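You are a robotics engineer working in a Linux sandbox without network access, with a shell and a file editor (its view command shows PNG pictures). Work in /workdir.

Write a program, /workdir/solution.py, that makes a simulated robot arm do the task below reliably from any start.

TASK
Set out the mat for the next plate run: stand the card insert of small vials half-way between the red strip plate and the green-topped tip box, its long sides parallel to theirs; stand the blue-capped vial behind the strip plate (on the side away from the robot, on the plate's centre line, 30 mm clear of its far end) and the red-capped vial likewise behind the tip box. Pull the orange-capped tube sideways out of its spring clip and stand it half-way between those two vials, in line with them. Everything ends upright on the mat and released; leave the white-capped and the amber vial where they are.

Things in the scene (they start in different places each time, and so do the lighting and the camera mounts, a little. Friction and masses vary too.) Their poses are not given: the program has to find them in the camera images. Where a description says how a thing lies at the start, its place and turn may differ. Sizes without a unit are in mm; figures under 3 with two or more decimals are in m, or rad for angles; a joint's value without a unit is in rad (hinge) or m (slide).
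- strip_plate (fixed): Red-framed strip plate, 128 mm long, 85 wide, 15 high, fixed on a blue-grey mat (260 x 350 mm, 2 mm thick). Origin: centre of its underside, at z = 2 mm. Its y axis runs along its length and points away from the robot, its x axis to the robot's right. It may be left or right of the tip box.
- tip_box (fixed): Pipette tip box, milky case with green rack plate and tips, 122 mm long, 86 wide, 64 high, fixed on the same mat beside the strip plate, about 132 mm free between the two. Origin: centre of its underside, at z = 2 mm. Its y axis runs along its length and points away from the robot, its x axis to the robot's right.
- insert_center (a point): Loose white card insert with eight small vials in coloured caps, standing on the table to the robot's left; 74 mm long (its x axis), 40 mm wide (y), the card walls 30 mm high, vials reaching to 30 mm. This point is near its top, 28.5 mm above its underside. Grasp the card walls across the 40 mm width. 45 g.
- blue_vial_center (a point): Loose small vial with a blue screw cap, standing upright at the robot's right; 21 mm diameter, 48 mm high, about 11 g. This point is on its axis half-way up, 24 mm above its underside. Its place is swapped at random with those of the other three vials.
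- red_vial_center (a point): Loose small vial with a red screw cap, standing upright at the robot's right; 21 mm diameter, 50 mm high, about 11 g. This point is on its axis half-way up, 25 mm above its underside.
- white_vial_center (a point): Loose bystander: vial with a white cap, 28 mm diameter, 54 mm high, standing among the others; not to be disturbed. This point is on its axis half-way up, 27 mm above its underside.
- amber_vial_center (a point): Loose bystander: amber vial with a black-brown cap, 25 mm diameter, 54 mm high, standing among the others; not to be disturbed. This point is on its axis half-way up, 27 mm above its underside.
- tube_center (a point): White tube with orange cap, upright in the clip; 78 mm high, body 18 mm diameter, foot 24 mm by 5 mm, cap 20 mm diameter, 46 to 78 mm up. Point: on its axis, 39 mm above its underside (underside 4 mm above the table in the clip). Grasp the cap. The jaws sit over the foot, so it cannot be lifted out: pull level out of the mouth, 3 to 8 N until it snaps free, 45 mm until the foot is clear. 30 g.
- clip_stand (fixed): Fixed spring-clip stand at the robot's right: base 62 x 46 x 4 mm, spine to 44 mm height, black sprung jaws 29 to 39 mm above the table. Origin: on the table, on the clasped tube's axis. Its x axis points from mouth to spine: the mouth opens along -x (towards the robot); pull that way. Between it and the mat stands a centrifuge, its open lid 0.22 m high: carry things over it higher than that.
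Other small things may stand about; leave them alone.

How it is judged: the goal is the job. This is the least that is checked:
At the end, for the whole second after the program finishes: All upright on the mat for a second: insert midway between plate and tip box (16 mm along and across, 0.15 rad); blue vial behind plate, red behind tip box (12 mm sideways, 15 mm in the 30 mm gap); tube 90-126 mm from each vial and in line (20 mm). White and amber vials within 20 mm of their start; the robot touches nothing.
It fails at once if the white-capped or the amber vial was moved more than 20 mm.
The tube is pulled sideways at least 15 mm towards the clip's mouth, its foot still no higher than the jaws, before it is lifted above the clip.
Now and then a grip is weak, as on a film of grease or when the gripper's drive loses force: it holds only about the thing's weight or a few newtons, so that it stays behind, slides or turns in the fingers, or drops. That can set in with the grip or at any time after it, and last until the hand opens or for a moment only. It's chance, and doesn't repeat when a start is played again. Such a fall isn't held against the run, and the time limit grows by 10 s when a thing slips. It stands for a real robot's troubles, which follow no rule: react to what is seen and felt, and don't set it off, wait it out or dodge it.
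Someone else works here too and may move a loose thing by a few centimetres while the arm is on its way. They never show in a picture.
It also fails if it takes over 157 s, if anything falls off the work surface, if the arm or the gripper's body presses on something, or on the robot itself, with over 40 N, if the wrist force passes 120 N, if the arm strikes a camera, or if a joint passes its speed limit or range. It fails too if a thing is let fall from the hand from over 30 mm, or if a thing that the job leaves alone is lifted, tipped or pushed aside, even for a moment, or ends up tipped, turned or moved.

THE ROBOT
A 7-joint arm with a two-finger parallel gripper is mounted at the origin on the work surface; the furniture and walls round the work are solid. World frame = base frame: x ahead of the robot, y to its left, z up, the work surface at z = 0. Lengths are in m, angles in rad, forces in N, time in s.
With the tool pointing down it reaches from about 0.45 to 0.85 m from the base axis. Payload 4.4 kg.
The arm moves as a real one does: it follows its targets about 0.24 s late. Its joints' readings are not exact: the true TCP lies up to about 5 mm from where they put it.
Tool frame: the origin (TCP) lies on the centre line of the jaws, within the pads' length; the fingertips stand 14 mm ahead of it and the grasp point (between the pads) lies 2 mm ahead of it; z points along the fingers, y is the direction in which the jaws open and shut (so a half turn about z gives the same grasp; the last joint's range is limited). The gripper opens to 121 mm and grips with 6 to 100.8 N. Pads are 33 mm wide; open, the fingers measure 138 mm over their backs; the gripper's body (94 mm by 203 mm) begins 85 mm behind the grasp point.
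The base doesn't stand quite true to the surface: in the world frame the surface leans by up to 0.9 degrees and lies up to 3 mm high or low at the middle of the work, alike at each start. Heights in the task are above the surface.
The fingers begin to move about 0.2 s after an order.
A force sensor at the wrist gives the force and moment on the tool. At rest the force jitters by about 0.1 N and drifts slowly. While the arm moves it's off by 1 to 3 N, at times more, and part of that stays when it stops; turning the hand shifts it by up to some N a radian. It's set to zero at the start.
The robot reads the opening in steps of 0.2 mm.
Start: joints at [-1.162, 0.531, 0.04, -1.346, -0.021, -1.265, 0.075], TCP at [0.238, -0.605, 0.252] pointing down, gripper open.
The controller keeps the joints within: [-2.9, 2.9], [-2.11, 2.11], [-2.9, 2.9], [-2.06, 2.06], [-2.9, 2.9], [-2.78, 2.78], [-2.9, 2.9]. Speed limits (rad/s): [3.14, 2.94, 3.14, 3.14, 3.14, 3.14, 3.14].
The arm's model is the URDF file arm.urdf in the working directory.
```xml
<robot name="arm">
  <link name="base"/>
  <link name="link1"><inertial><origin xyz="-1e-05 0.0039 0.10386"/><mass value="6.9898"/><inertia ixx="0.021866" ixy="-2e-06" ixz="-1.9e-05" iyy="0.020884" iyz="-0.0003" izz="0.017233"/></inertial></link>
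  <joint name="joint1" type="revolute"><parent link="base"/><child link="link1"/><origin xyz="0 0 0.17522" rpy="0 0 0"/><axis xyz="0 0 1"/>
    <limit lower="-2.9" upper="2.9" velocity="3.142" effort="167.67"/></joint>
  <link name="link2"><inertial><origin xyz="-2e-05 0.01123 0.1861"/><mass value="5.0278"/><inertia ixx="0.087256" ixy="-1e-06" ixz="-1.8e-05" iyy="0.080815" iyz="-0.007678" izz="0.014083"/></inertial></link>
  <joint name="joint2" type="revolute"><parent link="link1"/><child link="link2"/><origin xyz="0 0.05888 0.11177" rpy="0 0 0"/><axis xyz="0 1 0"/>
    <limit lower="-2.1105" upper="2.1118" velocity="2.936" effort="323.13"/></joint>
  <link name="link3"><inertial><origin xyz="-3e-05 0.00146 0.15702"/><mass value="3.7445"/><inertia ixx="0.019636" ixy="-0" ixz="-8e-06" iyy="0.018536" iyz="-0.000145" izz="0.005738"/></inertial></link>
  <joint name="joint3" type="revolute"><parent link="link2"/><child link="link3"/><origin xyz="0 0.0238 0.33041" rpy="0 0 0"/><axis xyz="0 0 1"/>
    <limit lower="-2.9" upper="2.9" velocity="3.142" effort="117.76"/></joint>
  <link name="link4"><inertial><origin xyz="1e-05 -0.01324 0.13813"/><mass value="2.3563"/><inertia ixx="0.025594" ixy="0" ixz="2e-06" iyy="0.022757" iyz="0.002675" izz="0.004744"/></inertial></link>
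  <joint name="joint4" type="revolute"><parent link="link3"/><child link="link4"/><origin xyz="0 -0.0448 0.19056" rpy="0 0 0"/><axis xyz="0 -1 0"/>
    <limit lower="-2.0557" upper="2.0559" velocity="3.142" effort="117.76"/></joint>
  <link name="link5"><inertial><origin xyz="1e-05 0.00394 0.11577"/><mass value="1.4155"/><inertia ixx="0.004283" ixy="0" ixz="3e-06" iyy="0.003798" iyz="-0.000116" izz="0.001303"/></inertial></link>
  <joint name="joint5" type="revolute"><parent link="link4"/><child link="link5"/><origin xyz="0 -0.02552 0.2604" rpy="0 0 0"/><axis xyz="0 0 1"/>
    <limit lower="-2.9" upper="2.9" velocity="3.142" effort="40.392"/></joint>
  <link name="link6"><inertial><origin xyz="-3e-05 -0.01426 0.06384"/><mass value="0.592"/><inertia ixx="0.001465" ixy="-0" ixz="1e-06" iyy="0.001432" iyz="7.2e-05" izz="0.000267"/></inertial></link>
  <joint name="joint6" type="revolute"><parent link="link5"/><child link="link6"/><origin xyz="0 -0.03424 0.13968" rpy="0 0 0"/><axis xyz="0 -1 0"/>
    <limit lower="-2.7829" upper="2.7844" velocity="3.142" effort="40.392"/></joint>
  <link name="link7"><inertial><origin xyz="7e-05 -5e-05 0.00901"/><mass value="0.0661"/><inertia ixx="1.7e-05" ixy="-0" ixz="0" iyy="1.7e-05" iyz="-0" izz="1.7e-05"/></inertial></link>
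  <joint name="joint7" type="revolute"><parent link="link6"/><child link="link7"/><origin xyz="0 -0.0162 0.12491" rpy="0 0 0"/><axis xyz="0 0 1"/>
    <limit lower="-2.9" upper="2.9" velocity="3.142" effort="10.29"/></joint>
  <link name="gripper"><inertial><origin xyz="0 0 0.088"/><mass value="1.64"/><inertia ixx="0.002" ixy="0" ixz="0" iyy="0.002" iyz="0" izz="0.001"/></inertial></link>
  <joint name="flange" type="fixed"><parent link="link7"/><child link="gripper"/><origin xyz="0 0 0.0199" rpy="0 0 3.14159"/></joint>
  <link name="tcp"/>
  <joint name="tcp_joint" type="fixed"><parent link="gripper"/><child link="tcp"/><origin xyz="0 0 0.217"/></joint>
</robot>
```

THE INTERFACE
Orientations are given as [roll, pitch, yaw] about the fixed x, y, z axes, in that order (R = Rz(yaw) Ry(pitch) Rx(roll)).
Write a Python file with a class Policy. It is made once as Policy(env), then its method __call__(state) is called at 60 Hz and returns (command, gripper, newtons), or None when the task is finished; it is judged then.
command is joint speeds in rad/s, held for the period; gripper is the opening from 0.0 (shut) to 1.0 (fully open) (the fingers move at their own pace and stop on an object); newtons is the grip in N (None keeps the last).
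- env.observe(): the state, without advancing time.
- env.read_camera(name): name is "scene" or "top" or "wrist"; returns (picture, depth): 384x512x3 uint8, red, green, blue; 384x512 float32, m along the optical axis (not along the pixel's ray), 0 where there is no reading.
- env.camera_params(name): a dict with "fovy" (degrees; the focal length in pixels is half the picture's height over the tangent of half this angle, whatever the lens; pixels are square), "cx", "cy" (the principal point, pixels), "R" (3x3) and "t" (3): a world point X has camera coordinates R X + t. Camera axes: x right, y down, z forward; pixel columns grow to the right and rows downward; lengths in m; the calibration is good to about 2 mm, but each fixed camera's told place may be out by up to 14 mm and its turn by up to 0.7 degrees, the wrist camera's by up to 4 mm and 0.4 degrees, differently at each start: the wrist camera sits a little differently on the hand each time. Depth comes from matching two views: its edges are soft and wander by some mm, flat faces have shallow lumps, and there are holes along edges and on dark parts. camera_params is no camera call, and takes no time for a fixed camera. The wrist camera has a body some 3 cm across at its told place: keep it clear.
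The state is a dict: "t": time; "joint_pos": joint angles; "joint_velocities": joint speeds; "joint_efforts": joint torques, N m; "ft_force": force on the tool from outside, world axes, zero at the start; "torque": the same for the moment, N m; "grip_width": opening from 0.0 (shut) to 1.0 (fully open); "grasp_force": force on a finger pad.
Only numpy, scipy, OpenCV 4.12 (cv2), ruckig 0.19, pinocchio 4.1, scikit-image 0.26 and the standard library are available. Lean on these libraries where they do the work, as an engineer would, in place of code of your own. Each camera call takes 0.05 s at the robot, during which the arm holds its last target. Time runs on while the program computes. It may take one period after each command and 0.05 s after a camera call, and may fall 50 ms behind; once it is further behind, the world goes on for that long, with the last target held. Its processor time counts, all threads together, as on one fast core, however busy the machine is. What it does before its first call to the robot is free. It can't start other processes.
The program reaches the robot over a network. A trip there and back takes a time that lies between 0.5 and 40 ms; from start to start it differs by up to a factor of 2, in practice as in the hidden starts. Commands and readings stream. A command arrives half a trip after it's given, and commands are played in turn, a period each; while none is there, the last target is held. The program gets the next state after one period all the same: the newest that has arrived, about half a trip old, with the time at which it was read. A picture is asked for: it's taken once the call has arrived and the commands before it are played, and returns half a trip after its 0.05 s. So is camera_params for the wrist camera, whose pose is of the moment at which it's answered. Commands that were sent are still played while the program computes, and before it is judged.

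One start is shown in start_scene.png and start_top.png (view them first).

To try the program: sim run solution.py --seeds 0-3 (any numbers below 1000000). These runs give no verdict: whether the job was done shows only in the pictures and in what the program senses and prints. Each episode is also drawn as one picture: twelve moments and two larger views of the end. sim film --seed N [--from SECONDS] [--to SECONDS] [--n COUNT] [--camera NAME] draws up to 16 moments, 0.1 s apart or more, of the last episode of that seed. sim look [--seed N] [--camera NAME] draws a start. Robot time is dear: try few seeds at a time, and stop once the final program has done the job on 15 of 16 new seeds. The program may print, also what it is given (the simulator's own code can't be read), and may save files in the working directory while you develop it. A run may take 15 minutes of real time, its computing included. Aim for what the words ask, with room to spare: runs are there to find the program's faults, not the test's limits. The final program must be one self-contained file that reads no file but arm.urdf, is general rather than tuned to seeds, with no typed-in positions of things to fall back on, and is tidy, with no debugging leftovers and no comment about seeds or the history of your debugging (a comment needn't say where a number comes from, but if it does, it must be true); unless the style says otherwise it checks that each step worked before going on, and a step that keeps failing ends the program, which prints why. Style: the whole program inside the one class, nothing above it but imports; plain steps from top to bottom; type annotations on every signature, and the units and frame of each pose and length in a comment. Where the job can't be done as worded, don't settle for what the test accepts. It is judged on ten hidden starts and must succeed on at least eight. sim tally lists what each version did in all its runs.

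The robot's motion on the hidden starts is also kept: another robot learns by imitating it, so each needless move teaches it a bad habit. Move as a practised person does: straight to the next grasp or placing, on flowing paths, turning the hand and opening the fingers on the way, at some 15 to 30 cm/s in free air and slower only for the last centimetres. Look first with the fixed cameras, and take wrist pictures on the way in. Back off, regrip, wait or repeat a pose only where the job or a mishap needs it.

```bash
cd /workdir; ls -la; sim --help; cat arm.urdf | head -5; nproc
```

View /workdir/start_scene.png

View /workdir/start_top.png

```text
total 604
drwxr-xr-x  3 agent agent   4096 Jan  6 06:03 .
drwxr-xr-x 23 root  root    4096 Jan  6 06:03 ..
-rw-r--r--  1 agent agent   3484 Jan  1  1970 arm.urdf
drwxr-xr-x  2 agent agent   4096 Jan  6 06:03 pics
-rw-r--r--  1 agent agent 282840 Jan  1  1970 start_scene.png
-rw-r--r--  1 agent agent 313455 Jan  1  1970 start_top.png
usage: sim [-h] {run,look,film,tally} ...

positional arguments:
  {run,look,film,tally}

options:
  -h, --help            show this help message and exit
<robot name="arm">
  <link name="base"/>
  <link name="link1"><inertial><origin xyz="-1e-05 0.0039 0.10386"/><mass value="6.9898"/><inertia ixx="0.021866" ixy="-2e-06" ixz="-1.9e-05" iyy="0.020884" iyz="-0.0003" izz="0.017233"/></inertial></link>
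  <joint name="joint1" type="revolute"><parent link="base"/><child link="link1"/><origin xyz="0 0 0.17522" rpy="0 0 0"/><axis xyz="0 0 1"/>
    <limit lower="-2.9" upper="2.9" velocity="3.142" effort="167.67"/></joint>
4
```

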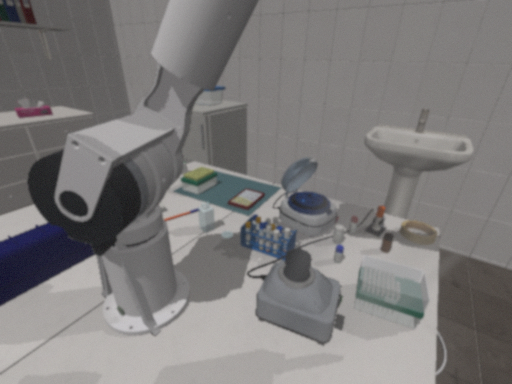

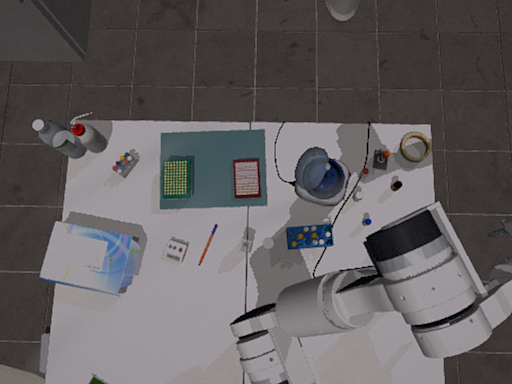

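```bash
cd /workdir; for c in run look film tally; do sim $c --help; done; ls pics; python3 -c "import sys; print(sys.version)"; python3 -c "import matplotlib; print(1)"; python3 -c "import pinocchio, ruckig, cv2; print(1)"
```

```text
usage: sim run [-h] [--seeds SEEDS] [--film] program

positional arguments:
  program

options:
  -h, --help     show this help message and exit
  --seeds SEEDS
  --film
usage: sim look [-h] [--seed SEED] [--camera CAMERA]

options:
  -h, --help       show this help message and exit
  --seed SEED
  --camera CAMERA
usage: sim film [-h] [--seed SEED] [--from START] [--to STOP] [--n N]
                [--camera CAMERA]

options:
  -h, --help       show this help message and exit
  --seed SEED
  --from START
  --to STOP
  --n N
  --camera CAMERA
usage: sim tally [-h] [program]

positional arguments:
  program

options:
  -h, --help  show this help message and exit
3.13.15 (main, Aug  5 2026, 12:25:43) [GCC 15.3.0]
1
Traceback (most recent call last):
  File "<string>", line 1, in <module>
    import matplotlib; print(1)
    ^^^^^^^^^^^^^^^^^
ModuleNotFoundError: No module named 'matplotlib'
```

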